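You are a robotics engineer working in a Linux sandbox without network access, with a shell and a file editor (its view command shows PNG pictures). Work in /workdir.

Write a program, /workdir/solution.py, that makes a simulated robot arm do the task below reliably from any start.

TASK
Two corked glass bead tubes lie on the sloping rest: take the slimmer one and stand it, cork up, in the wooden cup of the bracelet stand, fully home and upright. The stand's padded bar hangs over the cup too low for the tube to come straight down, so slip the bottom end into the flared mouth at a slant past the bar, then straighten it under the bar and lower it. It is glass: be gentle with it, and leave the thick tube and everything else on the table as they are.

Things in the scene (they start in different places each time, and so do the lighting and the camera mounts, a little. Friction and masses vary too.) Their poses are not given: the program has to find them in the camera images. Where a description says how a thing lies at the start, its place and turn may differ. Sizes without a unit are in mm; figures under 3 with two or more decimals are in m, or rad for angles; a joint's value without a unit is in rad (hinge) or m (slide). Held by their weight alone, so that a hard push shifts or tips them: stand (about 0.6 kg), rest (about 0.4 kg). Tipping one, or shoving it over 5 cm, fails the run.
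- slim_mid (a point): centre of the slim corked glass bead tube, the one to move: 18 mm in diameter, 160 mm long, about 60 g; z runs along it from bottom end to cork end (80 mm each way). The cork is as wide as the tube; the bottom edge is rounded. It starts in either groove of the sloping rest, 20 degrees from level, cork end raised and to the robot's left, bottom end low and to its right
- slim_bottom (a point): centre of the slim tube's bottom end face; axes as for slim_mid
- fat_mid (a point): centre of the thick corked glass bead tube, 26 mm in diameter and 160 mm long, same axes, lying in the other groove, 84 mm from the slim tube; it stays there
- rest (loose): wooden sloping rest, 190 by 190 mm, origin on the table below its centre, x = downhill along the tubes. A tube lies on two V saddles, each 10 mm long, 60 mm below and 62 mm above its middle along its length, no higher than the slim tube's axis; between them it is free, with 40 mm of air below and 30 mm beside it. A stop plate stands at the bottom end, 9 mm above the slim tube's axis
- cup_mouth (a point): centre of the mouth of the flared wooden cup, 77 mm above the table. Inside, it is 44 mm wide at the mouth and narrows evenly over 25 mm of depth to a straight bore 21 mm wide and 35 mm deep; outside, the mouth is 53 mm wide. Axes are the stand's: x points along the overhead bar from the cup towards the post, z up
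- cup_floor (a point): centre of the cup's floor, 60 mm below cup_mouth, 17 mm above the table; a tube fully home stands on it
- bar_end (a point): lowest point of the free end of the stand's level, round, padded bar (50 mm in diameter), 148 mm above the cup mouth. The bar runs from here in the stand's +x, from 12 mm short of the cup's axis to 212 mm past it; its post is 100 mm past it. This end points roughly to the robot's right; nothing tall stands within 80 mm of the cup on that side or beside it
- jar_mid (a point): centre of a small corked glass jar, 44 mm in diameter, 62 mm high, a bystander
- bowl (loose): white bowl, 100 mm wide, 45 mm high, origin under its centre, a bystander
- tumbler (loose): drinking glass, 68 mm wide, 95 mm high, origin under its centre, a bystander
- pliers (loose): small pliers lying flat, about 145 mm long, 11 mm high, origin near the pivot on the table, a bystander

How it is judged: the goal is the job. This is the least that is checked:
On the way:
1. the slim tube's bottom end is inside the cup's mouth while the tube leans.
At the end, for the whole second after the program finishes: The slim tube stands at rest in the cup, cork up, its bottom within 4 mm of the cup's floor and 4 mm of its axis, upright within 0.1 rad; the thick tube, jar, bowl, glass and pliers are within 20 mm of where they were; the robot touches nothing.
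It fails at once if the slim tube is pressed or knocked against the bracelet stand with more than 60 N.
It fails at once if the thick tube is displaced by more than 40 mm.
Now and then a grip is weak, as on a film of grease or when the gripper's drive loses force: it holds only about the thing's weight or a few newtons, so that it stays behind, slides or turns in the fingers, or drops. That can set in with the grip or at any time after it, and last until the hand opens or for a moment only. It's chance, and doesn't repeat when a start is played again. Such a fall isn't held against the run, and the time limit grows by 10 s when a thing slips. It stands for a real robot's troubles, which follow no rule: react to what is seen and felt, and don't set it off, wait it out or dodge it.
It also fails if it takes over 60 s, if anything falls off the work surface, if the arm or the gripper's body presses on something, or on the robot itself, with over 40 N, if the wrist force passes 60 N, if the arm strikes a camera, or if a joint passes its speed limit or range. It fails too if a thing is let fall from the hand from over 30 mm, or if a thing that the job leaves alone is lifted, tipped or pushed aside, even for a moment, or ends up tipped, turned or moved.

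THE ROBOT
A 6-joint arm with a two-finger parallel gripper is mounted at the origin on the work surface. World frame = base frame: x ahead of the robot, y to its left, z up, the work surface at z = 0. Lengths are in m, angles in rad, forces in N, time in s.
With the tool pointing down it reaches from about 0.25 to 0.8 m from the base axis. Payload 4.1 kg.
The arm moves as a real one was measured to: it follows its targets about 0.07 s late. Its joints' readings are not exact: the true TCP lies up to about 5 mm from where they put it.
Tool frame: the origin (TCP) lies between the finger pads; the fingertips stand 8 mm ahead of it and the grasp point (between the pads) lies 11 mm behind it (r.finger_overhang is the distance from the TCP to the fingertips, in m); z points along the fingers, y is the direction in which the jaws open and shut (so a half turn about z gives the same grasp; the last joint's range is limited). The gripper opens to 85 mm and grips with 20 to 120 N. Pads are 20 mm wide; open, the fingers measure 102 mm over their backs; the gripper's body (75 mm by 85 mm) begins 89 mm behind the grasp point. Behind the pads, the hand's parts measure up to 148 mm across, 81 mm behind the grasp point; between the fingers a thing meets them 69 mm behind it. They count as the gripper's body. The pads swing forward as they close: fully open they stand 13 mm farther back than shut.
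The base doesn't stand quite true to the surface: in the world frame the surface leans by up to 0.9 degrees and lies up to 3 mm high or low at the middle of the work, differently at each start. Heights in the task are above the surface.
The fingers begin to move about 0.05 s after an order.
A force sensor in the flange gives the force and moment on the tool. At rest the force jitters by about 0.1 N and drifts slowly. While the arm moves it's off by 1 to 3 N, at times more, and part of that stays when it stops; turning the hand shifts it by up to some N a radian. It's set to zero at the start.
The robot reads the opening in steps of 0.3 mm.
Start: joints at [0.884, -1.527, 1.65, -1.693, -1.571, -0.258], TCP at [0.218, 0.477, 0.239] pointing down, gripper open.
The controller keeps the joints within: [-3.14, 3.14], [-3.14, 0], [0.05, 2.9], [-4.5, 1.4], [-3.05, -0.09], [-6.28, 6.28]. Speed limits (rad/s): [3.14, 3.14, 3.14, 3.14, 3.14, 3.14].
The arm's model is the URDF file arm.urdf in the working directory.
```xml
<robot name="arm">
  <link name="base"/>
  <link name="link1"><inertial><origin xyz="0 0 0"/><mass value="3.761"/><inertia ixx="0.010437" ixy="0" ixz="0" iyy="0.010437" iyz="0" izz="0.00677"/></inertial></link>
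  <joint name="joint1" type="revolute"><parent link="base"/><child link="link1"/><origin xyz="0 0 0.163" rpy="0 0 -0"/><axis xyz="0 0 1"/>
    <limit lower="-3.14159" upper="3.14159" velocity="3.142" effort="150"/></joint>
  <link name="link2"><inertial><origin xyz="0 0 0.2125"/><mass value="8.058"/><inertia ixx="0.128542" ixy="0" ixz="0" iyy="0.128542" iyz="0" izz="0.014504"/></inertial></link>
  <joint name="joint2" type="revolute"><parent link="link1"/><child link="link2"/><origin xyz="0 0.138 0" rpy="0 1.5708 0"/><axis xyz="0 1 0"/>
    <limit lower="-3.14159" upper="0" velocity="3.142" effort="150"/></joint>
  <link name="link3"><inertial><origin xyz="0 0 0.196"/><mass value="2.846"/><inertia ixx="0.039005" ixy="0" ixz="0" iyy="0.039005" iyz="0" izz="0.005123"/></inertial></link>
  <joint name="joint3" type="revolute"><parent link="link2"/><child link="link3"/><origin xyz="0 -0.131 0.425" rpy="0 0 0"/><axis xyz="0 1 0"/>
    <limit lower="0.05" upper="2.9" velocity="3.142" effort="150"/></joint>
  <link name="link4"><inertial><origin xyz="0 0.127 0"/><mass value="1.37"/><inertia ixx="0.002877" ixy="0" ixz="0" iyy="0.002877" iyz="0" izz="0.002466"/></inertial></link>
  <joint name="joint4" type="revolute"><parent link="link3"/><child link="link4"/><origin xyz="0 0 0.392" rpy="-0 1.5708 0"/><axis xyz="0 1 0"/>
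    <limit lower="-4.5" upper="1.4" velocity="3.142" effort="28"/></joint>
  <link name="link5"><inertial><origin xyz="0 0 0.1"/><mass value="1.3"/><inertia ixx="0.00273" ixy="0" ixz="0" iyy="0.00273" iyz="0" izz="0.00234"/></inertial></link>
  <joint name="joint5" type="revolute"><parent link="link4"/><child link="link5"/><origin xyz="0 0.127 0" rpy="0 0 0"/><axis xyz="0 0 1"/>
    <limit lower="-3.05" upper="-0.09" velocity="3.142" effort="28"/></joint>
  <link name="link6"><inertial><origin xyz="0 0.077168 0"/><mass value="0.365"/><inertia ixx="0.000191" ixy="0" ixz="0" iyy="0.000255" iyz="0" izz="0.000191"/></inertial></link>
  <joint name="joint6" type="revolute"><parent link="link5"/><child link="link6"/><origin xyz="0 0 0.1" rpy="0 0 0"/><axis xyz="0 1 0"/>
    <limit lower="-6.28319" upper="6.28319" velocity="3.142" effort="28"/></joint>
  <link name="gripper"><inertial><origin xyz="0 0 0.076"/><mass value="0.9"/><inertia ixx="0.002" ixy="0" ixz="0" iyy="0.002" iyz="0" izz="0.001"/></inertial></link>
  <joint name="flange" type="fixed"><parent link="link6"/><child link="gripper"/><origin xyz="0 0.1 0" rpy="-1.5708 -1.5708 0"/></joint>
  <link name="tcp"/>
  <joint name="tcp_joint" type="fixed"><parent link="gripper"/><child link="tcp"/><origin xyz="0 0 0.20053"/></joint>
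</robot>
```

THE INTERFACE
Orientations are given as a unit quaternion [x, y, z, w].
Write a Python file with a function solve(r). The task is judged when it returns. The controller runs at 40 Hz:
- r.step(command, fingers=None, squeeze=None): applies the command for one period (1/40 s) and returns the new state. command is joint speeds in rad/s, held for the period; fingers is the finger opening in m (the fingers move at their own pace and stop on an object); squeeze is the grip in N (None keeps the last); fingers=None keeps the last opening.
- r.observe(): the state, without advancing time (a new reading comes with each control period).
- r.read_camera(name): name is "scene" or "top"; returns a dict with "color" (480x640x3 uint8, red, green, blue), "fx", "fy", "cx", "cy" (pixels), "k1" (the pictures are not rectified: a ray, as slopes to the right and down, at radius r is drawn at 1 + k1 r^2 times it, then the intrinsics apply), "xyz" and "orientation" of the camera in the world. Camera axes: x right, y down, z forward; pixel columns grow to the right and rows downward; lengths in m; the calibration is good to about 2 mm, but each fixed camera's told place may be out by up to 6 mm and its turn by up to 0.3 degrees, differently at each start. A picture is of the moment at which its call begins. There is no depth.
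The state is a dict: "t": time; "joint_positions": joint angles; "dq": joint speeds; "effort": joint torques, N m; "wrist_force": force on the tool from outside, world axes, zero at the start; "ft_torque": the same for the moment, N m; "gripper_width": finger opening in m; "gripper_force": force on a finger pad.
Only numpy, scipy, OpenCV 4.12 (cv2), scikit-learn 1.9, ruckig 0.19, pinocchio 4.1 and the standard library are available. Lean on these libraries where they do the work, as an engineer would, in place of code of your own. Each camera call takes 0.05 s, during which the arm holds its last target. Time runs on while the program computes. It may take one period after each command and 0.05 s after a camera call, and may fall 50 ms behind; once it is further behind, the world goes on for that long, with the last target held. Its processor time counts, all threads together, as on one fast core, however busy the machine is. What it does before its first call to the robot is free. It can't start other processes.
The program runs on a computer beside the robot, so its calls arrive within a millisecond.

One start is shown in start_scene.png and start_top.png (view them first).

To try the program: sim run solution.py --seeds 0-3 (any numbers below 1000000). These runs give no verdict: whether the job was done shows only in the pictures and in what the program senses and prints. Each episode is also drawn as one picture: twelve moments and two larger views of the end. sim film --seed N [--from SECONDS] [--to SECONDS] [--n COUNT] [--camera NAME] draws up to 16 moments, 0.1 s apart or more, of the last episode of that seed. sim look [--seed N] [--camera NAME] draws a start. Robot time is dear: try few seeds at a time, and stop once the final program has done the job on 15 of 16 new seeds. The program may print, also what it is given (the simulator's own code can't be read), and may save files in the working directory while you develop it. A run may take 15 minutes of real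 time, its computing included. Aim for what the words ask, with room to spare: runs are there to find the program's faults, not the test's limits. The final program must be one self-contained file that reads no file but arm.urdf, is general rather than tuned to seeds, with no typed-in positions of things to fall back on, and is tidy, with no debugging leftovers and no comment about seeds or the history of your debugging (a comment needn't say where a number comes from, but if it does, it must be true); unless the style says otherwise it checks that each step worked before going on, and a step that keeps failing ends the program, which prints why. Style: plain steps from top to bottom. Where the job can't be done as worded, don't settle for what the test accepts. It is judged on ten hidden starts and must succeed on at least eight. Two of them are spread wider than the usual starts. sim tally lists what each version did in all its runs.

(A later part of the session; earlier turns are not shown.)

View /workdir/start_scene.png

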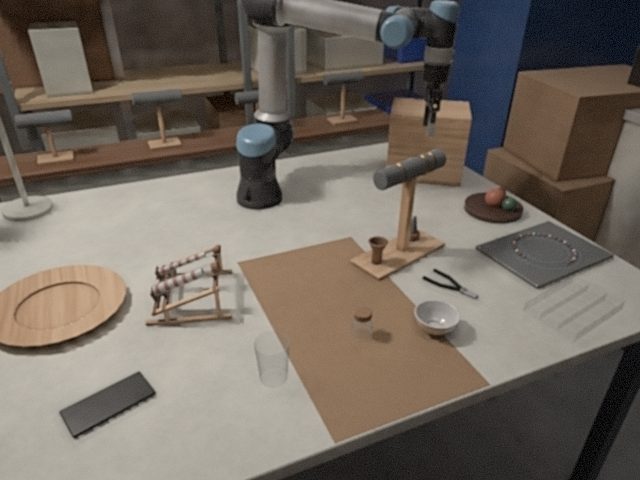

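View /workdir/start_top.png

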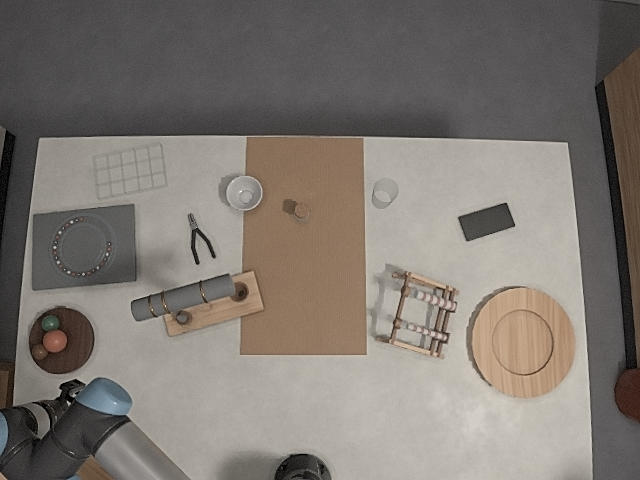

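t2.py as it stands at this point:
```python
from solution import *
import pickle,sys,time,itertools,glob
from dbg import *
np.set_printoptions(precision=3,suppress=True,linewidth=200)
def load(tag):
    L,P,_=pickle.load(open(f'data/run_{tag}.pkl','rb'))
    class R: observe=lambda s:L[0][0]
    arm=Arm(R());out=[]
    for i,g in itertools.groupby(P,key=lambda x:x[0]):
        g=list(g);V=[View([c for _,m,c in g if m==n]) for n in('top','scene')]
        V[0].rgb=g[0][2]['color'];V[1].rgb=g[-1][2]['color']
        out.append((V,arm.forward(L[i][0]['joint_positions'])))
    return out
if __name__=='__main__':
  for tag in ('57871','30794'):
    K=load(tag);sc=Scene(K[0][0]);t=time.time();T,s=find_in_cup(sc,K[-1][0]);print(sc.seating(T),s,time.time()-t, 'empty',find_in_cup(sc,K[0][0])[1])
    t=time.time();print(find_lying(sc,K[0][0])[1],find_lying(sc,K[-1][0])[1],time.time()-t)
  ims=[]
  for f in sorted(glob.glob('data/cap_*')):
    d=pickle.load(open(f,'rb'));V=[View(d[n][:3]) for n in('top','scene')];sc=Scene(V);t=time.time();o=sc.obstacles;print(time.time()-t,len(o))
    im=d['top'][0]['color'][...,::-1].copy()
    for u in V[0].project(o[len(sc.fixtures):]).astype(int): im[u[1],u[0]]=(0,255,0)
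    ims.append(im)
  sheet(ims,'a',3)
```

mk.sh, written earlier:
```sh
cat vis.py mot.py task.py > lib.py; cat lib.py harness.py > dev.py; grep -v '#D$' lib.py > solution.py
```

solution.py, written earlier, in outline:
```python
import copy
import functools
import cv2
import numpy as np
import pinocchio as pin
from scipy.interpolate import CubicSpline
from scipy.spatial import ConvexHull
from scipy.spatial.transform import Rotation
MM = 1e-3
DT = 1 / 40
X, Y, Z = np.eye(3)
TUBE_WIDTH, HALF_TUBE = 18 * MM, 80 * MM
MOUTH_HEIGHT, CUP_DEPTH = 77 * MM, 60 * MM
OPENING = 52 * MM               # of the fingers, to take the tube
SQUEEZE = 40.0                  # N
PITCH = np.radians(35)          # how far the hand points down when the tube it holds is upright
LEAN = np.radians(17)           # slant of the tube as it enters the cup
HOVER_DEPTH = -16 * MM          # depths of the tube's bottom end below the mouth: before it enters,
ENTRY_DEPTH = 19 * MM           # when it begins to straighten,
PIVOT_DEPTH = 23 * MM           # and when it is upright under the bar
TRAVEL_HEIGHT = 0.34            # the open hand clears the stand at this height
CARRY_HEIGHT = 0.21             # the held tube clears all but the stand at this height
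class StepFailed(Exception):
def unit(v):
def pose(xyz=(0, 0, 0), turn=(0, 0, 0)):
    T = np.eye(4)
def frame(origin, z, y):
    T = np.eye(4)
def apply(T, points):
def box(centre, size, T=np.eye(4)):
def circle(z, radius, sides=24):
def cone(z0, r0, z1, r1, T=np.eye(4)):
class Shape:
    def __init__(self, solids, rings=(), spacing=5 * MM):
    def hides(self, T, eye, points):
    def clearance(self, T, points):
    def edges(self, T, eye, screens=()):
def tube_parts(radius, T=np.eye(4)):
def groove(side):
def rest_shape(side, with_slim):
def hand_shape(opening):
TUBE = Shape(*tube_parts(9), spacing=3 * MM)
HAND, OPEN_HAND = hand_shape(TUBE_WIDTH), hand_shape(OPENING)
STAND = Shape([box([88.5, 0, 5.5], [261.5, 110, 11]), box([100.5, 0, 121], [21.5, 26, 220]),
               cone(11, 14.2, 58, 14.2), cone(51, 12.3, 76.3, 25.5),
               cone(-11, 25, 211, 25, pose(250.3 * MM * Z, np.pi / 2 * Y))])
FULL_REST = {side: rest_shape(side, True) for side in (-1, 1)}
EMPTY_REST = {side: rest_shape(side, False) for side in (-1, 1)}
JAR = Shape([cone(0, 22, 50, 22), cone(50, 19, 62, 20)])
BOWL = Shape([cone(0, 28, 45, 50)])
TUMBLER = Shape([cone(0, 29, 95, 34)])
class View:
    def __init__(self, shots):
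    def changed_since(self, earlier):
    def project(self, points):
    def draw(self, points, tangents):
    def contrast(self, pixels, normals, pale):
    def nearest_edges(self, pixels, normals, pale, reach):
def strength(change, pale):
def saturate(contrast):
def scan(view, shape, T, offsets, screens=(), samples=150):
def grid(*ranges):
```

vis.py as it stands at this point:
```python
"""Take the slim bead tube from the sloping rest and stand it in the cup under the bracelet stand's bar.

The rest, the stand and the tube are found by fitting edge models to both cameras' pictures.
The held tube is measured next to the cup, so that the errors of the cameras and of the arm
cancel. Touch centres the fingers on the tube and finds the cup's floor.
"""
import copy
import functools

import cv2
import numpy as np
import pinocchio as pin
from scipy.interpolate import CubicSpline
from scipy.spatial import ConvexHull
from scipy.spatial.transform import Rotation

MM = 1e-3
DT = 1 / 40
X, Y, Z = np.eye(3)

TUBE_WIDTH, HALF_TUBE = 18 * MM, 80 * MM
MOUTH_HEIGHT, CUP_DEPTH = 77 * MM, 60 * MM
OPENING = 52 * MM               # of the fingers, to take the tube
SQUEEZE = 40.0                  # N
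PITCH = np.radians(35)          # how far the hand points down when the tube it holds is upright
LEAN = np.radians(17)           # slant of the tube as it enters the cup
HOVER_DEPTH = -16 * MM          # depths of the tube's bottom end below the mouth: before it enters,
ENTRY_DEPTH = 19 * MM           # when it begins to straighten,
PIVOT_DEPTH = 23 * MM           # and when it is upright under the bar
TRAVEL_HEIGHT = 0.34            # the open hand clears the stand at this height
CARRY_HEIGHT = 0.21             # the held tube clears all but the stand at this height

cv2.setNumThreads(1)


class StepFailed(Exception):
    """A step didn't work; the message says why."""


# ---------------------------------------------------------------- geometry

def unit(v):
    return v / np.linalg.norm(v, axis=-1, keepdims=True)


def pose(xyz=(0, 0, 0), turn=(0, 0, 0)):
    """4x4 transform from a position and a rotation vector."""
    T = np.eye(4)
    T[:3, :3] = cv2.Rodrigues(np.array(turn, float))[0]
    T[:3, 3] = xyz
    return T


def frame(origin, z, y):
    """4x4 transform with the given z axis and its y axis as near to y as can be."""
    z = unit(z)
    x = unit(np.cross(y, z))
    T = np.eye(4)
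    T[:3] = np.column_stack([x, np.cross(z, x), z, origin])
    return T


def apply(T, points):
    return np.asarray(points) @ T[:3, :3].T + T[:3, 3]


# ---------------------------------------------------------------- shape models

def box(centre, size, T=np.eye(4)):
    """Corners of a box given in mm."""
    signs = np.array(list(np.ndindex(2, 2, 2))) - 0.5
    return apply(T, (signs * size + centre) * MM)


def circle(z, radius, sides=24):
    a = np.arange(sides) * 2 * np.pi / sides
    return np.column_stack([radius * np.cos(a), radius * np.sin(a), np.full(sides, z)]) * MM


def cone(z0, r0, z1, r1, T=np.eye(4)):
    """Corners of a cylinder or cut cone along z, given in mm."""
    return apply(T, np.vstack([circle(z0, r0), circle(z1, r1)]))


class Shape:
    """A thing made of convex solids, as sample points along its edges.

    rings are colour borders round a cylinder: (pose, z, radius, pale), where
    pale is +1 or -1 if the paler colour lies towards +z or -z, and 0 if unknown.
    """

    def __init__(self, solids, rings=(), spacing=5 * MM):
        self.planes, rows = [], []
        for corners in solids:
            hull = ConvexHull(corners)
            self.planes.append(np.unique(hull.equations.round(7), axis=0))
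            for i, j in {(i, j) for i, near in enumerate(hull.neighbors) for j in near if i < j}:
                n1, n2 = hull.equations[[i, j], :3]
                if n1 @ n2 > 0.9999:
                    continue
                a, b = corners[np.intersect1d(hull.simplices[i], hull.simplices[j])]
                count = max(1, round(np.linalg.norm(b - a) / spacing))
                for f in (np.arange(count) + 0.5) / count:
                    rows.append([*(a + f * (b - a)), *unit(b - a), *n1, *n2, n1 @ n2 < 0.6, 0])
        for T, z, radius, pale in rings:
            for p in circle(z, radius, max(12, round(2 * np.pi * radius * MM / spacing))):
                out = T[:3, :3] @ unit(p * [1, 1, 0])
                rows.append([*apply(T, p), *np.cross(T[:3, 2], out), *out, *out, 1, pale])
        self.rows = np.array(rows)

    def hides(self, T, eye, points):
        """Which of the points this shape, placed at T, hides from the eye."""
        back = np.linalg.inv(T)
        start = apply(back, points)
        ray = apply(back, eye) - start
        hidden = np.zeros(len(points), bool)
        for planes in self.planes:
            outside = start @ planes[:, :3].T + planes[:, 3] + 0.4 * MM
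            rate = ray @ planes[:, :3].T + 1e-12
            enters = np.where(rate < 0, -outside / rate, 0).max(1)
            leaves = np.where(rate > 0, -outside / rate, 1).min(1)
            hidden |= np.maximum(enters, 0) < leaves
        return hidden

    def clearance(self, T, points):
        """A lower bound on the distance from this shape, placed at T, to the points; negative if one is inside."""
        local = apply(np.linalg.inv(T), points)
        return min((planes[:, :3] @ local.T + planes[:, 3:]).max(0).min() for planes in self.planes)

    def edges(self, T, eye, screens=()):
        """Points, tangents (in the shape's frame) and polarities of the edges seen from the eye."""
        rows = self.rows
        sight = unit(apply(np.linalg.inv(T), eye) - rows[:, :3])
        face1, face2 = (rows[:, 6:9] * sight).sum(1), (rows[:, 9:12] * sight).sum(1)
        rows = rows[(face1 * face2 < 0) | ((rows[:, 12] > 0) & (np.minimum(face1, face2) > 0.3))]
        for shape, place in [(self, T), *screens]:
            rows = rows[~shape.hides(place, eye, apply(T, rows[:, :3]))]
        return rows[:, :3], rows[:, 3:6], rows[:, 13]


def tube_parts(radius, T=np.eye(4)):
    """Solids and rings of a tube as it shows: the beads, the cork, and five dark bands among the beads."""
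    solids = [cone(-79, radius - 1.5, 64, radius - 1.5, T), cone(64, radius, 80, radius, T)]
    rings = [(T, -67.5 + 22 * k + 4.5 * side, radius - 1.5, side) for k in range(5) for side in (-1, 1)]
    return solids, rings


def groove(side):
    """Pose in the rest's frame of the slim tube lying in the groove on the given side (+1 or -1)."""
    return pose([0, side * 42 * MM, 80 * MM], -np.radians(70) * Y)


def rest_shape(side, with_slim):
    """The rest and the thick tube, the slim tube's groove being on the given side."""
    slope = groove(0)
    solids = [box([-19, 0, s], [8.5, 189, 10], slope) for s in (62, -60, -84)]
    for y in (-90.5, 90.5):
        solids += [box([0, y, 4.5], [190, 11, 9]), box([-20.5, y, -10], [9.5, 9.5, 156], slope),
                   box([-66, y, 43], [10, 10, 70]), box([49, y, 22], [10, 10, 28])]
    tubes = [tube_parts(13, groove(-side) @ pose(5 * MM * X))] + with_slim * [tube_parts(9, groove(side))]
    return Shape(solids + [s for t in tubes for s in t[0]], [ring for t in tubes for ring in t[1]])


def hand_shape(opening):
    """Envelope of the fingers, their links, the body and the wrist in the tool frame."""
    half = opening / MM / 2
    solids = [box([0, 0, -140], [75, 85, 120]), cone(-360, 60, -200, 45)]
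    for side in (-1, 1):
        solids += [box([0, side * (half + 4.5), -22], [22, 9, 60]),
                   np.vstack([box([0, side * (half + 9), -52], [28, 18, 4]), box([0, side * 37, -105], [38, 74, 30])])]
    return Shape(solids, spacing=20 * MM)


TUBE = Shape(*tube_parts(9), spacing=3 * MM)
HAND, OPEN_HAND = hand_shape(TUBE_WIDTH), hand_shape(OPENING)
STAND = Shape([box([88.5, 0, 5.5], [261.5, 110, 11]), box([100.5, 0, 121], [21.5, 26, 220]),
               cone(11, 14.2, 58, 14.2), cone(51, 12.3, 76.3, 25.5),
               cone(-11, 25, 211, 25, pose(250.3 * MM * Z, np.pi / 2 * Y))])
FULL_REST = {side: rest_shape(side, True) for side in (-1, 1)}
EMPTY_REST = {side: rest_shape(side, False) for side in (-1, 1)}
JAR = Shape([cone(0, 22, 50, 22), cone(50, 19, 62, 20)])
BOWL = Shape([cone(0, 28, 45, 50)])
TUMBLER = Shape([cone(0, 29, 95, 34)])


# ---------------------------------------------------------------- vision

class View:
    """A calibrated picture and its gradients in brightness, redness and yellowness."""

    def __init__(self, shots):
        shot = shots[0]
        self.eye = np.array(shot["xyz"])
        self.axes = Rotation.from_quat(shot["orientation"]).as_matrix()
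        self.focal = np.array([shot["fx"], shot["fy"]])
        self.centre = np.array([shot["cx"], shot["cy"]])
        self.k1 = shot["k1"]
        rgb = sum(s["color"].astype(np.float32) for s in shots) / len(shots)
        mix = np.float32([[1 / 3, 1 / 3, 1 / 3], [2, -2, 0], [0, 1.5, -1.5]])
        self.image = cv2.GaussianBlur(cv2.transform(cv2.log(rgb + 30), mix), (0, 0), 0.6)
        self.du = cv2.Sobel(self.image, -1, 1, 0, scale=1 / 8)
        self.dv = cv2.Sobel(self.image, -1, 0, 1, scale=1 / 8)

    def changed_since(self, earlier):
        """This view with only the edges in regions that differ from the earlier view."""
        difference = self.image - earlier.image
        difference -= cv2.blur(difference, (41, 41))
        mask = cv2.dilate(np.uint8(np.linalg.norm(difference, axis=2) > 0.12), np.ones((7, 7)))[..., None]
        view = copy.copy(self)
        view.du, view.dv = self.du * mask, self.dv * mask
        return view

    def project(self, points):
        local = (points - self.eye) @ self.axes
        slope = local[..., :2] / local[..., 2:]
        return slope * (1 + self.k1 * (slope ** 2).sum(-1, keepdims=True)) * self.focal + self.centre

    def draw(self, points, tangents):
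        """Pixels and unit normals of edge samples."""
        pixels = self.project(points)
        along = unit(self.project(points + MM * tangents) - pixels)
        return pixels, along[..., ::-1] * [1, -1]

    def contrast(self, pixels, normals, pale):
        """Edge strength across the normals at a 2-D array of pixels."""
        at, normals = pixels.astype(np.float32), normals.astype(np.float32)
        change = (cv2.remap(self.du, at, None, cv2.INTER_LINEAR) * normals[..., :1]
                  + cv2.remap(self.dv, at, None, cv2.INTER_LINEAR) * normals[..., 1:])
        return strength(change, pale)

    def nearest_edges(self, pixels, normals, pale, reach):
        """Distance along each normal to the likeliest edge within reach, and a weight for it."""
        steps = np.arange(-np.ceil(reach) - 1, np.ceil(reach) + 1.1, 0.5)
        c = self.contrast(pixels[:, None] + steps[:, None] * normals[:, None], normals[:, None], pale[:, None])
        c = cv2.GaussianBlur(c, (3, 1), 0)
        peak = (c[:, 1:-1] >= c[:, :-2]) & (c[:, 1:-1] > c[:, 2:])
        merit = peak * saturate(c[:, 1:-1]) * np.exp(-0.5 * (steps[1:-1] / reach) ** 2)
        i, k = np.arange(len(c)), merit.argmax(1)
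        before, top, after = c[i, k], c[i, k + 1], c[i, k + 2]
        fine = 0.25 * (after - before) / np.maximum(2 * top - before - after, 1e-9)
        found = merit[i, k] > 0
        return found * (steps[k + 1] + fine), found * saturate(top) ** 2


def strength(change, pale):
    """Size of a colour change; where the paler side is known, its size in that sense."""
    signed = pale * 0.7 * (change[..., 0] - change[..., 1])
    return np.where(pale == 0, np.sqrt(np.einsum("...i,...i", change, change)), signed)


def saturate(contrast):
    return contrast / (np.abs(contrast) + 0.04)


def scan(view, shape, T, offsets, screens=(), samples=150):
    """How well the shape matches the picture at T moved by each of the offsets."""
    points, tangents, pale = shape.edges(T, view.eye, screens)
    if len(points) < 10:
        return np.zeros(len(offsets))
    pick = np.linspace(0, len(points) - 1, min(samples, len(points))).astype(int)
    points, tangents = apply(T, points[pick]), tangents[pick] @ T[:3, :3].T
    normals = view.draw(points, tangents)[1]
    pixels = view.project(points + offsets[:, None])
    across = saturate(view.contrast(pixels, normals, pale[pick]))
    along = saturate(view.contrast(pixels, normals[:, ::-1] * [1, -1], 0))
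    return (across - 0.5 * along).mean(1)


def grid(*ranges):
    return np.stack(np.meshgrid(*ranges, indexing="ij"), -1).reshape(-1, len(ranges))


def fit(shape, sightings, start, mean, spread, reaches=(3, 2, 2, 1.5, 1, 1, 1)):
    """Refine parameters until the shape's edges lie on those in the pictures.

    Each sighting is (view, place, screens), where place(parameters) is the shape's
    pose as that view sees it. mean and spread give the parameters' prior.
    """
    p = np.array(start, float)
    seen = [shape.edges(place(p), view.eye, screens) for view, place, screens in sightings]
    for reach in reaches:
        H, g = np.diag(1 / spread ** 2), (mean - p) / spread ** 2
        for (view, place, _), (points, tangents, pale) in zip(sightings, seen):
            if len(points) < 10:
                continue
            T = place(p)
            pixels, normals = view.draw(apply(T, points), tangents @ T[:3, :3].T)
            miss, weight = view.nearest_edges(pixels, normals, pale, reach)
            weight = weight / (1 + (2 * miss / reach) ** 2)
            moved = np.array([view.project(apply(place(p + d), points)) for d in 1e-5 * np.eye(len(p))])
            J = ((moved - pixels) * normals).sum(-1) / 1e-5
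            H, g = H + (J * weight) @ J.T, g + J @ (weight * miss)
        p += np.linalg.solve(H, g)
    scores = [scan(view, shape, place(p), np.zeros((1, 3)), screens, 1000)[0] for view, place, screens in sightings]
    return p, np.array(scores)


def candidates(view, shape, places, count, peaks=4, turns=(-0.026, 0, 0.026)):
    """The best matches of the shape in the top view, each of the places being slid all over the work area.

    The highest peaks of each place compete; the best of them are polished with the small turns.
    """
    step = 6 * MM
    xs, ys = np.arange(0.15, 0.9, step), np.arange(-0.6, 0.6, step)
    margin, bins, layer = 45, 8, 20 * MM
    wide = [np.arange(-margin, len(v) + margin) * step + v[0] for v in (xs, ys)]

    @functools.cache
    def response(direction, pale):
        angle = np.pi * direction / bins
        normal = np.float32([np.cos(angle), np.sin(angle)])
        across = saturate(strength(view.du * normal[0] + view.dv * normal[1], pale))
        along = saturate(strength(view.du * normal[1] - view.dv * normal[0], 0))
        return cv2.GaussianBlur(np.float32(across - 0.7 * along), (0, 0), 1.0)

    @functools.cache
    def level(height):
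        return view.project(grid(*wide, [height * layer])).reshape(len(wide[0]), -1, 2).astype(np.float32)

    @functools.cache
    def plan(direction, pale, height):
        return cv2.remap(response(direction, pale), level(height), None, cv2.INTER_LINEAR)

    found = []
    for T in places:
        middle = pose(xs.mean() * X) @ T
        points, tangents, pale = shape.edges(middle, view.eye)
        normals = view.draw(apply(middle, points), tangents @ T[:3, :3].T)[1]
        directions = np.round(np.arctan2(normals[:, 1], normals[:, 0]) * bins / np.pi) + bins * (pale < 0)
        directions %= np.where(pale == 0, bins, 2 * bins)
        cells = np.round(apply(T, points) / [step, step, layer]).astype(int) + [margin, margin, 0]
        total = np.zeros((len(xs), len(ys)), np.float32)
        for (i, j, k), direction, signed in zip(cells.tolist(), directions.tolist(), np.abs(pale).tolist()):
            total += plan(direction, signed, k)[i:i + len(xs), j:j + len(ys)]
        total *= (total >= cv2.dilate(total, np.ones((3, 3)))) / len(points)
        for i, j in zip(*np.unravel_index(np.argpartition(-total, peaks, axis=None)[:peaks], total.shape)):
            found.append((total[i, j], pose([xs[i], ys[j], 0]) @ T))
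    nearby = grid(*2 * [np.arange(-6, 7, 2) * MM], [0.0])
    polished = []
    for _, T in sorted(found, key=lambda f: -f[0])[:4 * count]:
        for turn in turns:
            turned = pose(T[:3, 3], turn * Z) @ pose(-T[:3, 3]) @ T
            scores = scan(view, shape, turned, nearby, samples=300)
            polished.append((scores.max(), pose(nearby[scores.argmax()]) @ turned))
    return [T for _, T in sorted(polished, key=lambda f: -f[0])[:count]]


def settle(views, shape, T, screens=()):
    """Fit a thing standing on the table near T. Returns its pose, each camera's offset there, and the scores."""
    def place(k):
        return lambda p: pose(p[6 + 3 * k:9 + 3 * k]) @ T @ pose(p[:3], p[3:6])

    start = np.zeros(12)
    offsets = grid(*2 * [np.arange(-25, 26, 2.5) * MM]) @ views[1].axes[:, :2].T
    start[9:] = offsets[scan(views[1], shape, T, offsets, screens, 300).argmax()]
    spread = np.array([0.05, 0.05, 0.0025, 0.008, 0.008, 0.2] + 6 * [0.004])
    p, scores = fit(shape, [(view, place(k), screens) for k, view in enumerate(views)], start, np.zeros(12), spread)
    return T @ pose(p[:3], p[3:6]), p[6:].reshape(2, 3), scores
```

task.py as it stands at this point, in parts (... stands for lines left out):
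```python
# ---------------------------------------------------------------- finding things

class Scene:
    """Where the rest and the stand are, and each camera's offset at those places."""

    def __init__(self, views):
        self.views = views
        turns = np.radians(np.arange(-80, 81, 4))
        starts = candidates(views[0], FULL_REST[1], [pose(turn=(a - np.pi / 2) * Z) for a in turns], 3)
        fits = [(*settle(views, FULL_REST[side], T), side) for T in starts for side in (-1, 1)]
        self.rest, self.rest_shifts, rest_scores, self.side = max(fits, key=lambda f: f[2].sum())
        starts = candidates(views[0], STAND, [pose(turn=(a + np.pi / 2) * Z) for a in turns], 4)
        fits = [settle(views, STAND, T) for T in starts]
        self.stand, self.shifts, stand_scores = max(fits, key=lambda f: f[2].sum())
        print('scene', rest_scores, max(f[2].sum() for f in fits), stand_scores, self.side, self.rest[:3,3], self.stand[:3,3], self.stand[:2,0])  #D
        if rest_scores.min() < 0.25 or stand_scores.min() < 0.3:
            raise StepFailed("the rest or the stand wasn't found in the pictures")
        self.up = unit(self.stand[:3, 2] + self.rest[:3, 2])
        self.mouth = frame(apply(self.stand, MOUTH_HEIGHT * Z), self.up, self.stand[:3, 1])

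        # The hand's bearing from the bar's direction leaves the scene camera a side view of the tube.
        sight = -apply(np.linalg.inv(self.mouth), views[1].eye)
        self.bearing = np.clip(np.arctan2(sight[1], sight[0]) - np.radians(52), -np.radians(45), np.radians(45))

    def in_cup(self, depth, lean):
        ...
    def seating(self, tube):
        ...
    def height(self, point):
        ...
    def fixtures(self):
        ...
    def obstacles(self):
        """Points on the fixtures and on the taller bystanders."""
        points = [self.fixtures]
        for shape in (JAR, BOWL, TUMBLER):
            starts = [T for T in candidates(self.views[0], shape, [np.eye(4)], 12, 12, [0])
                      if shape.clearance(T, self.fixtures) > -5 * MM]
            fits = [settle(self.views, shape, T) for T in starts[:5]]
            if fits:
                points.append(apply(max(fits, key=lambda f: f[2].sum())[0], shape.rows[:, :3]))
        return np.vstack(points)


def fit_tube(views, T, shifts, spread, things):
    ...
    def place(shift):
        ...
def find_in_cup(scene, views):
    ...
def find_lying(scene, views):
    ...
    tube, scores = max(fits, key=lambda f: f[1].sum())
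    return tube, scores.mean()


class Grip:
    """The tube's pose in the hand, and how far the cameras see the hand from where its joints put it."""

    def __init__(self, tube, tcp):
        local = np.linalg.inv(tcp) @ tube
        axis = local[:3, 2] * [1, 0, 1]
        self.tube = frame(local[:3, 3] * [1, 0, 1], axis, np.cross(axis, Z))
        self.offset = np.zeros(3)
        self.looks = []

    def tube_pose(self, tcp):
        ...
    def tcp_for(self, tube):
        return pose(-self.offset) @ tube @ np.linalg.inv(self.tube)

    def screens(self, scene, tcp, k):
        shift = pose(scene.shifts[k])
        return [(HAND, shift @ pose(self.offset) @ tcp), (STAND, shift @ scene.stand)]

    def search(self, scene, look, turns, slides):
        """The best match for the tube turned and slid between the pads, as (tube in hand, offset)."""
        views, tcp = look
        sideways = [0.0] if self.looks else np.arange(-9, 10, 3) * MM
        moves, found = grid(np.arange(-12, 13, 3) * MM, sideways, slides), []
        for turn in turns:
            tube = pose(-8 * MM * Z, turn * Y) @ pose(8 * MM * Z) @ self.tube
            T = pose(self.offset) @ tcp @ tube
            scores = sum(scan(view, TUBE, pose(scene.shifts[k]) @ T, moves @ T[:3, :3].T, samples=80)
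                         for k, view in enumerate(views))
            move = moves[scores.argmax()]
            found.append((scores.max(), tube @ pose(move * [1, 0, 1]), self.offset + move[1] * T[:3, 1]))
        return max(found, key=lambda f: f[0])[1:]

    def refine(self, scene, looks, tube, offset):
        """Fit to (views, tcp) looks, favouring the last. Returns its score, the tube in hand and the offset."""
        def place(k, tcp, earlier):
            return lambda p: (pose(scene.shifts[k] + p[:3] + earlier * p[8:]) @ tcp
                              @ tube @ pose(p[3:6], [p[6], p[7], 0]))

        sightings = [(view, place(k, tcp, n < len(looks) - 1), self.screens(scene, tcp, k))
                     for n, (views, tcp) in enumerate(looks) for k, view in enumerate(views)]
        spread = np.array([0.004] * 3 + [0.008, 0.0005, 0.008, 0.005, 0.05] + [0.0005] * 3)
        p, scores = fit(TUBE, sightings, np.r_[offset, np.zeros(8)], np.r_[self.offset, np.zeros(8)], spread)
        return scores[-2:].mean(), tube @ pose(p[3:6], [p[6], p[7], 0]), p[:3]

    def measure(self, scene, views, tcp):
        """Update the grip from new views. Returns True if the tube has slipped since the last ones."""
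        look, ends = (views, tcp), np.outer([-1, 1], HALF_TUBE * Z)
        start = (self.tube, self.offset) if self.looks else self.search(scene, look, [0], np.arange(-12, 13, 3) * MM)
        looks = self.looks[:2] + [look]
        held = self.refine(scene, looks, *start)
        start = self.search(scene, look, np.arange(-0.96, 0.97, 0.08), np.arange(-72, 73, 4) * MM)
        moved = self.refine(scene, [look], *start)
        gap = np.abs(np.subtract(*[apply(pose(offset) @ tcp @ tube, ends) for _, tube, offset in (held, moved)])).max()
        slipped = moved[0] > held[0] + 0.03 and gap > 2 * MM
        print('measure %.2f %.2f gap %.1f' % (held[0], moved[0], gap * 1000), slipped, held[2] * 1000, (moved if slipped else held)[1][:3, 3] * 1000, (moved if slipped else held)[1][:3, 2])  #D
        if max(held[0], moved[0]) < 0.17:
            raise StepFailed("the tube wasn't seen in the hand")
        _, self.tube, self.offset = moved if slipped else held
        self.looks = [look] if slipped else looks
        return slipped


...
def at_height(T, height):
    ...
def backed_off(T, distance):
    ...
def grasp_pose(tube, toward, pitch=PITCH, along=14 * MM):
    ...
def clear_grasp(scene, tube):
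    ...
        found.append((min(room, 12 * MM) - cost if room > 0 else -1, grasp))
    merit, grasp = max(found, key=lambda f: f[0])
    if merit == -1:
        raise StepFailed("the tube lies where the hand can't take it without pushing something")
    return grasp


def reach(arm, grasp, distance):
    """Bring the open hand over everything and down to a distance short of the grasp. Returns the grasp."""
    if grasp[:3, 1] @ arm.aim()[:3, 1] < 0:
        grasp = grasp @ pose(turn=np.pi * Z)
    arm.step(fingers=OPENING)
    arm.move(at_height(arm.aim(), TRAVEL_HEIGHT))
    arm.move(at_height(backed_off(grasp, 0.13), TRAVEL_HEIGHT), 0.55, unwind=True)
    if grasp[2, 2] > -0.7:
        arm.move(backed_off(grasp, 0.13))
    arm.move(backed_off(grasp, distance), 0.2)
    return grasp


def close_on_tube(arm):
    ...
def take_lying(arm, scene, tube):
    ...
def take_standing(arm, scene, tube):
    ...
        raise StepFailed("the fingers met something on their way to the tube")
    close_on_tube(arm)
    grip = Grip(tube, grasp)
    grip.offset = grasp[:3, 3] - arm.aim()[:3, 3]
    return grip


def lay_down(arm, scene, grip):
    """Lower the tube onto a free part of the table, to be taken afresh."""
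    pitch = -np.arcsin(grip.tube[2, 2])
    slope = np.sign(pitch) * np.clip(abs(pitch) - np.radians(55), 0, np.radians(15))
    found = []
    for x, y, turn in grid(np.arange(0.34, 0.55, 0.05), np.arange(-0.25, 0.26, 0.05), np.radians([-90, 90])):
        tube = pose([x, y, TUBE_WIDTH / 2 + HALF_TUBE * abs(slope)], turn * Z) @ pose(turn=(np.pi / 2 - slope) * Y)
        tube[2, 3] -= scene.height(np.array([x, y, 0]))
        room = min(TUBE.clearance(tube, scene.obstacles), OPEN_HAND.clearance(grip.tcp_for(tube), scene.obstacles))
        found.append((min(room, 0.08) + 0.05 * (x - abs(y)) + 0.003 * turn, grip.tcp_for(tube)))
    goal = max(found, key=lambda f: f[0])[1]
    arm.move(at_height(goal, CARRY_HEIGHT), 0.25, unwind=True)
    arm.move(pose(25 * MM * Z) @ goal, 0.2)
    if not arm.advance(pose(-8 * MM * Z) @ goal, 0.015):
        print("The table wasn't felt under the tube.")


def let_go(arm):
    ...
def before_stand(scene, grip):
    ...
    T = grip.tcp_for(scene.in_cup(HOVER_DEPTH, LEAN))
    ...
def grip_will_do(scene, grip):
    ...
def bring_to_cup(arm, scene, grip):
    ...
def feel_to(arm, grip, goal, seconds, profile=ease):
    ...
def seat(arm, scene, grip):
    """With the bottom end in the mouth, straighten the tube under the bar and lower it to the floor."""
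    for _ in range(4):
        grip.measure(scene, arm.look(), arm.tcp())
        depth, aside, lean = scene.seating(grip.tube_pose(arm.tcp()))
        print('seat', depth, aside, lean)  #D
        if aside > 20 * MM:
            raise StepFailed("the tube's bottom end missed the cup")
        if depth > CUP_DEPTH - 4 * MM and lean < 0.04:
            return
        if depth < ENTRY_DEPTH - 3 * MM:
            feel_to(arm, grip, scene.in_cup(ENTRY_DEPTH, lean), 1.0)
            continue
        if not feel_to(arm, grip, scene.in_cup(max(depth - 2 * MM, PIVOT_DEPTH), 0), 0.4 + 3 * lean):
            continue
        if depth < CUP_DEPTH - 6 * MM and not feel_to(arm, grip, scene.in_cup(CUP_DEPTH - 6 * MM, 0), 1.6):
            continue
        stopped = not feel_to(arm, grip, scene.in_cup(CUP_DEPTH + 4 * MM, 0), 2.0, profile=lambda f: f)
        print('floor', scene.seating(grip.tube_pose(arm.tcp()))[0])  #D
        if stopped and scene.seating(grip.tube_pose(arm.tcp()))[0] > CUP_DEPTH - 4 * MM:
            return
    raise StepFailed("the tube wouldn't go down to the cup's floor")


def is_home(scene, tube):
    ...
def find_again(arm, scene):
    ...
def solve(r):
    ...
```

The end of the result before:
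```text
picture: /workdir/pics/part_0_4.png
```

```bash
cd /workdir; python3 - <<'E'
def rep(s,a,b):
    assert a in s,a
    return s.replace(a,b)
def cut(s,a,b,new):
    i=s.index(a);j=s.index(b,i);return s[:i]+new+s[j:]
s=open('vis.py').read()
s=cut(s,"    def changed_since","    def project",'''    def masked(self, mask):
        view = copy.copy(self)
        view.du, view.dv = self.du * mask[..., None], self.dv * mask[..., None]
        return view

    def changed_since(self, earlier):
        """This view with only the edges in regions that differ from the earlier view."""
        difference = self.image - earlier.image
        difference -= cv2.blur(difference, (41, 41))
        return self.masked(cv2.dilate(np.uint8(np.linalg.norm(difference, axis=2) > 0.12), np.ones((7, 7))))

    def without(self, points):
        """This view without the edges inside the outline of the points."""
        mask = np.ones(self.image.shape[:2], np.uint8)
        cv2.fillConvexPoly(mask, cv2.convexHull(self.project(points).round().astype(np.int32)), 0)
        return self.masked(cv2.erode(mask, np.ones((7, 7))))

''')
s=rep(s,"weight = weight / (1 + (2 * miss / reach) ** 2)","weight = 3 * weight / (1 + (2 * miss / reach) ** 2)")
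s=rep(s,"-67.5 + 22 * k","-66.3 + 22 * k").replace("radius - 1.5, 64, radius - 1.5, T), cone(64,","radius - 1.5, 65, radius - 1.5, T), cone(65,")
s=rep(s,"def rest_shape(side, with_slim):\n    \"\"\"The rest and the thick tube, the slim tube's groove being on the given side.\"\"\"\n    slope = groove(0)","def rest_shape(side, with_slim):\n    \"\"\"The rest and the thick tube, the slim tube's groove being on the given side.\"\"\"\n    slope = groove(0) @ pose(0.6 * MM * Z)")
s=rep(s,"pose([0, side * 42 * MM, 80 * MM], -np","pose(np.array([0.5, side * 42, 79.8]) * MM, -np")
s=rep(s,"OPENING = 52 * MM               # of the fingers, to take the tube\n","OPENING = 52 * MM               # of the fingers, to take the tube,\nWIDE_OPENING = 64 * MM          # and to feel for it in its groove\n")
open('vis.py','w').write(s)

s=open('task.py').read()
s=cut(s,"        points = [self.fixtures]","        return np.vstack(points)",'''        points = [self.fixtures]
        top = self.views[0].without(apply(self.stand, STAND.rows[:, :3]))
        top = top.without(apply(self.rest, FULL_REST[self.side].rows[:, :3]))
        for shape in (BOWL, TUMBLER, JAR):
            fits = [settle(self.views, shape, T) for T in candidates(top, shape, [np.eye(4)], 6, 12, [0])]
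            points.append(apply(max(fits, key=lambda f: f[2].min())[0], shape.rows[:, :3]))
            top = top.without(points[-1])
''')
s=cut(s,"    def search(self","    def refine",'''    def search(self, scene, look, turns, slides):
        """The best match for the tube turned and slid between the pads, as (tube in hand, offset)."""
        views, tcp = look

        def match(tube, offset, moves, screened):
            T = pose(offset) @ tcp @ tube
            scores = sum(scan(view, TUBE, pose(scene.shifts[k]) @ T, moves @ T[:3, :3].T,
                              self.screens(scene, tcp, k) if screened else (), 150 if screened else 60)
                         for k, view in enumerate(views))
            move = moves[scores.argmax()]
            return scores.max(), tube @ pose(move * [1, 0, 1]), offset + move[1] * T[:3, 1]

        span, near = np.arange(-12, 13, 4) * MM, np.array([-2, 0, 2]) * MM
        sideways = span[1:-1] if len(self.looks) < 2 else [0.0]
        found = [match(pose(-8 * MM * Z, turn * Y) @ pose(8 * MM * Z) @ self.tube, self.offset,
                       grid(span, sideways, slides), len(turns) == 1) for turn in turns]

        # The bands repeat every 22 mm, so each good match competes with its neighbours along the tube.
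        bands = [shift for shift in np.arange(-44, 45, 22) * MM if abs(shift) <= slides[-1]]
        found = [match(tube @ pose(shift * Z), offset, grid(near, near, near), True)
                 for _, tube, offset in sorted(found, key=lambda f: -f[0])[:3] for shift in bands]
        return max(found, key=lambda f: f[0])[1:]

''')
s=rep(s,"        start = (self.tube, self.offset) if self.looks else self.search(scene, look, [0], np.arange(-12, 13, 3) * MM)\n","        start = (self.tube, self.offset)\n        if len(self.looks) < 2:\n            start = self.search(scene, look, [0], np.arange(-12, 13, 3) * MM)\n")
s=rep(s,"np.arange(-0.96, 0.97, 0.08), np.arange(-72, 73, 4) * MM","np.arange(-0.9, 0.91, 0.09), np.arange(-65, 66, 5) * MM")
s=rep(s,"def __init__(self, tube, tcp):\n        local = np.linalg.inv(tcp) @ tube","def __init__(self, tube, tcp, offset):\n        local = np.linalg.inv(pose(offset) @ tcp) @ tube")
s=rep(s,"        self.offset = np.zeros(3)\n","        self.offset = offset + local[1, 3] * tcp[:3, 1]\n")
s=rep(s,"        self.looks = [look] if slipped else looks\n","        self.looks = [look] if slipped else looks\n        if len(self.looks) > 1:\n            scene.hand_offset = self.offset.copy()\n")
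s=rep(s,"        self.views = views\n","        self.views = views\n        self.hand_offset = np.zeros(3)\n")
s=rep(s,"and each camera's offset at those places.","each camera's offset at those places, and the hand's as last seen.")
s=cut(s,"def reach(","def lay_down",'''def reach(arm, scene, grasp, opening):
    """Bring the open hand over everything and down to just short of the grasp. Returns the pose to order for it."""
    grasp = pose(-scene.hand_offset) @ grasp
    if grasp[:3, 1] @ arm.aim()[:3, 1] < 0:
        grasp = grasp @ pose(turn=np.pi * Z)
    arm.step(fingers=opening)
    arm.move(at_height(arm.aim(), TRAVEL_HEIGHT))
    arm.move(at_height(backed_off(grasp, 0.13), TRAVEL_HEIGHT), 0.55, unwind=True)
    if grasp[2, 2] > -0.9:
        arm.move(backed_off(grasp, 0.13))
    arm.move(backed_off(grasp, 40 * MM), 0.25)
    return grasp


def centre_fingers(arm, pace):
    """Close by `pace` a period until one pad presses on the tube, then move the hand so that the tube is midway."""
    arm.wait(0.15)
    zero, across = arm.wait(0.15), arm.aim()[:3, 1]
    if arm.state["gripper_force"] > 0.1:
        raise StepFailed("a finger touches something before closing")
    for order in np.arange(arm.state["gripper_width"], TUBE_WIDTH, -pace):
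        arm.step(fingers=order)
        if arm.state["gripper_force"] > 0.1:
            width, push = arm.state["gripper_width"], (arm.wait(0.1) - zero) @ across
            if abs(push) > 0.35:
                print('centre %.2f gap %.1f' % (push, (width - TUBE_WIDTH) * 500))  #D
                arm.step(fingers=width)
                arm.move(pose(np.sign(push) * (width - TUBE_WIDTH) / 2 * across) @ arm.aim())
                return


def grip_tube(arm):
    """Centre the fingers and grip, gripping afresh if the pads report too little force."""
    centre_fingers(arm, 0.7 * MM)
    for _ in range(3):
        arm.fingers(TUBE_WIDTH - 4 * MM, 0.3)
        arm.step(fingers=0.0)
        arm.wait(0.25)
        print('width %.1f force %.1f' % (arm.state["gripper_width"] * 1000, arm.state["gripper_force"]))  #D
        if not -6 * MM < arm.state["gripper_width"] - TUBE_WIDTH < 3 * MM:
            raise StepFailed(f"the fingers closed to {arm.state['gripper_width'] / MM:.0f} mm, not on the slim tube")
        if arm.state["gripper_force"] > SQUEEZE / 2:
            arm.holding = True
            return
        arm.fingers(30 * MM, 0.3)
        arm.wait(0.1)
    raise StepFailed("the fingers press too weakly on the tube")


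def take_lying(arm, scene, tube):
    """Take the tube from its groove, or from where it fell, and lift it."""
    from_groove = np.linalg.inv(scene.rest @ groove(scene.side)) @ tube
    if np.linalg.norm(from_groove[:2, 3]) < 6 * MM and from_groove[2, 2] > 0.99:
        # Centre with the fingertips above the rest's side rail, then go deeper with the fingers narrow.
        grasp = reach(arm, scene, grasp_pose(tube, -Z), WIDE_OPENING)
        if arm.advance(backed_off(grasp, 11 * MM), 0.04):
            raise StepFailed("the fingers met something on their way to the tube")
        centre_fingers(arm, 1.0 * MM)
        arm.fingers(28 * MM, 0.15)
        arm.move(backed_off(arm.aim(), -12 * MM), 0.03)
    else:
        grasp = reach(arm, scene, clear_grasp(scene, tube), OPENING)
        if arm.advance(grasp, 0.018):
            print('touch', (np.linalg.inv(grasp) @ arm.aim())[2, 3])  #D
            # The pads swing forward as they close, so they need room above what they touched.
            arm.move(backed_off(arm.aim(), 4.5 * MM))
    grip_tube(arm)
    grip = Grip(tube, arm.aim(), scene.hand_offset)
    arm.move(pose(25 * MM * Z) @ arm.aim(), 0.05)
    arm.move(at_height(backed_off(arm.aim(), 0.08), CARRY_HEIGHT), 0.15)
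    return grip


def take_standing(arm, scene, tube):
    """Take hold of the tube where it stands or leans in the cup."""
    grasp = reach(arm, scene, grasp_pose(tube, scene.in_cup(0, 0)[:3, 0], along=25 * MM), OPENING)
    if arm.advance(grasp, 0.035):
        raise StepFailed("the fingers met something on their way to the tube")
    grip_tube(arm)
    return Grip(tube, arm.aim(), scene.hand_offset)


''')
s=rep(s,"scene.seating(grip.tube_pose(arm.tcp()))[0] > CUP_DEPTH - 4 * MM","scene.seating(grip.tube_pose(arm.tcp()))[0] > CUP_DEPTH - 4 * MM")
open('task.py','w').write(s)
E
sh mk.sh
cat > t4.py <<'E'
# offline slip search test + kinematics sweep
from t2 import *
import solution as S
rng=np.random.default_rng(0)
for tag in ('49167','32034','09947','91871'):
    K=load(tag);sc=Scene(K[0][0]);tube=sc.rest@groove(sc.side)
    g=grasp_pose(tube,-Z);G=Grip(tube,g,np.zeros(3))
    if G.tube[0,2]<0: G=Grip(tube,g@pose(turn=np.pi*Z),np.zeros(3))
    for n,look in enumerate(K[1:5]):
        before=copy.copy(G);t=time.time();sl=G.measure(sc,*look);t=time.time()-t;e=[]
        for i in range(5):
            H=copy.copy(before);H.tube=pose(-8*MM*Z,rng.uniform(-.5,.5)*Y)@pose(8*MM*Z)@H.tube@pose([rng.uniform(-.004,.004),0,rng.uniform(-.045,.045)])
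            H.measure(sc,*look);e.append(np.linalg.norm(apply(H.tube_pose(look[1]),-.08*Z)-apply(G.tube_pose(look[1]),-.08*Z))*1000)
        print(tag,n,sl,'%.2fs'%t,G.offset*1000,np.round(e,1))
E
cat > t5.py <<'E'
from solution import *
np.set_printoptions(precision=2,suppress=True,linewidth=200)
class R:
    def __init__(s): s.q=np.array([0.884,-1.527,1.65,-1.693,-1.571,-0.258]);s.t=0;s.Q=[]
    def observe(s): return dict(t=s.t,joint_positions=s.q,wrist_force=np.zeros(3),gripper_width=.018)
    def step(s,c,**k): s.q=s.q+c*DT;s.t+=DT;s.Q.append(s.q);return s.observe()
for cx,cy,yaw in grid([.42,.58,.75],[.02,.3],[-25,15,55]):
    sc=Scene.__new__(Scene);sc.hand_offset=np.zeros(3);sc.stand=pose([cx,cy,0],np.radians(90+yaw)*Z);sc.mouth=sc.stand@pose(.077*Z)
    s=-apply(np.linalg.inv(sc.mouth),[1.48,-.45,.76]);sc.bearing=np.clip(np.arctan2(s[1],s[0])-np.radians(52),-np.pi/4,np.pi/4)
    r=R();a=Arm(r);tube=pose([.55,-.28,0],np.radians(-90+np.random.uniform(-45,45))*Z)@groove(1)
    try:
        g=reach(a,sc,grasp_pose(tube,-Z),.05);a.move(g);G=Grip(tube,g,np.zeros(3));a.move(at_height(g,CARRY_HEIGHT));t=r.t;r.Q=[]
        ro=[before_stand(sc,G)@pose(turn=k*np.pi/2*Z) for k in(-1,1)];a.move(min(ro,key=lambda T:G.tube_pose(T)[:3,2]@T[:3,3]),.22,True);t1=r.t-t
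        a.move(before_stand(sc,G));a.move(G.tcp_for(sc.in_cup(HOVER_DEPTH,LEAN)));q=r.q;a.move(G.tcp_for(sc.in_cup(.06,0)));dq=abs(q-r.q).max();a.move(backed_off(a.aim(),.12))
        Q=np.array(r.Q);zs=[]
        for q in Q: a.forward(q);zs.append([a.data.oMi[j].translation[2] for j in(4,5,6)])
        print(cx,cy,yaw,'carry %.1f dq %.2f'%(t1,dq),Q.min(0)[2:],Q.max(0)[2:],np.min(zs,0))
    except StepFailed as e: print(cx,cy,yaw,e)
E
export OMP_NUM_THREADS=1; python3 t2.py >o2 & python3 t4.py > o4 & python3 t5.py; wait; cat o2 o4
```

View /workdir/pics/a.png

```text
0.42 0.02 -25.0 carry 3.6 dq 0.36 [ 1.31 -1.84 -1.82 -1.91] [ 1.89 -0.77 -1.    3.55] [0.35 0.35 0.28]
0.42 0.02 15.0 carry 3.6 dq 0.45 [ 1.21 -1.78 -1.83 -1.76] [ 1.89 -0.68 -1.03  3.55] [0.35 0.35 0.27]
0.42 0.02 55.0 carry 3.4 dq 0.44 [ 1.11 -1.64 -1.83 -1.4 ] [ 1.89 -0.7  -1.05  3.57] [0.35 0.35 0.28]
0.42 0.3 -25.0 carry 3.8 dq 0.55 [ 1.35 -2.06 -1.83 -1.72] [ 2.27 -1.12 -0.46  4.34] [0.31 0.31 0.28]
0.42 0.3 15.0 carry 4.0 dq 0.69 [ 1.36 -2.06 -1.83 -1.76] [ 2.26 -1.04 -0.5   4.34] [0.31 0.31 0.27]
0.42 0.3 55.0 carry 2.1 dq 0.61 [ 1.55 -2.03 -1.73 -4.07] [ 2.15 -1.   -0.62 -2.1 ] [0.32 0.32 0.28]
0.58 0.02 -25.0 carry 3.6 dq 0.39 [ 0.98 -1.78 -1.83 -1.76] [ 1.49 -0.64 -0.81  3.72] [0.35 0.35 0.28]
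0.58 0.02 15.0 carry 4.7 dq 0.53 [ 0.83 -2.1  -1.64 -2.88] [ 1.69 -0.51 -0.84  3.72] [0.35 0.35 0.27]
0.58 0.02 55.0 carry 3.9 dq 0.53 [ 0.74 -1.81 -1.82 -1.84] [ 1.49 -0.51 -0.9   3.72] [0.35 0.35 0.28]
0.58 0.3 -25.0 carry 2.6 dq 0.41 [ 1.49 -2.16 -1.79 -4.1 ] [ 1.94 -1.3  -0.37 -1.74] [0.29 0.29 0.28]
0.58 0.3 15.0 carry 2.8 dq 0.62 [ 1.37 -2.16 -1.82 -4.01] [ 1.89 -1.14 -0.4  -1.74] [0.29 0.29 0.28]
0.58 0.3 55.0 carry 3.0 dq 0.64 [ 1.09 -1.8  -1.83 -3.99] [ 1.7  -0.9  -0.58 -1.39] [0.32 0.32 0.28]
0.75 0.02 -25.0 the move is out of the arm's reach
0.75 0.02 15.0 the move is out of the arm's reach
0.75 0.02 55.0 the move is out of the arm's reach
0.75 0.3 -25.0 carry 2.3 dq 0.29 [ 1.15 -2.19 -1.83 -3.72] [ 1.54 -1.39 -0.33 -1.35] [0.27 0.27 0.28]
0.75 0.3 15.0 carry 2.1 dq 0.44 [ 1.27 -2.19 -1.69 -3.7 ] [ 1.65 -1.29 -0.35 -1.51] [0.27 0.27 0.28]
0.75 0.3 55.0 the move is out of the arm's reach
(np.float64(0.058579601866736025), np.float64(0.00019504705496937527), np.float64(0.01284599818948111)) 0.36466757381698733 0.3278937339782715 empty 0.15204253581390817
0.3926167013917835 0.21418055869269326 1.4530189037322998
(np.float64(0.058508025137113215), np.float64(0.00032037299210694984), np.float64(0.009099865139964197)) 0.3695216044830238 0.3273627758026123 empty 0.11724261525572635
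0.4083758453193881 0.2628230514933735 1.3055708408355713
0.42552852630615234 4522
0.4450516700744629 4522
0.44756102561950684 4522
0.4528794288635254 4522
0.42386865615844727 4522
0.443911075592041 4522
49167 0 False 0.33s [-0.229  0.162  0.102] [0.1 0.  0.  0.  0. ]
49167 1 False 0.35s [1.312 0.329 0.358] [1.  0.6 0.7 3.7 0.9]
49167 2 False 0.14s [1.029 0.35  0.144] [  0.7 114.6   0.8   0.8   0.7]
49167 3 False 0.14s [1.333 0.571 0.297] [ 2.1 67.  86.5  1.7  1.8]
32034 0 False 0.33s [-0.067 -0.622 -0.967] [0.3 0.5 0.6 1.3 1.6]
32034 1 False 0.34s [-0.797 -0.022 -0.025] [ 5.8 12.6  6.2  1.   6.3]
32034 2 False 0.15s [-1.085 -0.023 -0.055] [134.4   0.5   0.5 108.9 104.4]
Traceback (most recent call last):
  File "/workdir/t4.py", line 13, in <module>
    H.measure(sc,*look);e.append(np.linalg.norm(apply(H.tube_pose(look[1]),-.08*Z)-apply(G.tube_pose(look[1]),-.08*Z))*1000)
    ~~~~~~~~~^^^^^^^^^^
  File "/workdir/solution.py", line 676, in measure
    raise StepFailed("the tube wasn't seen in the hand")
solution.StepFailed: the tube wasn't seen in the hand
```

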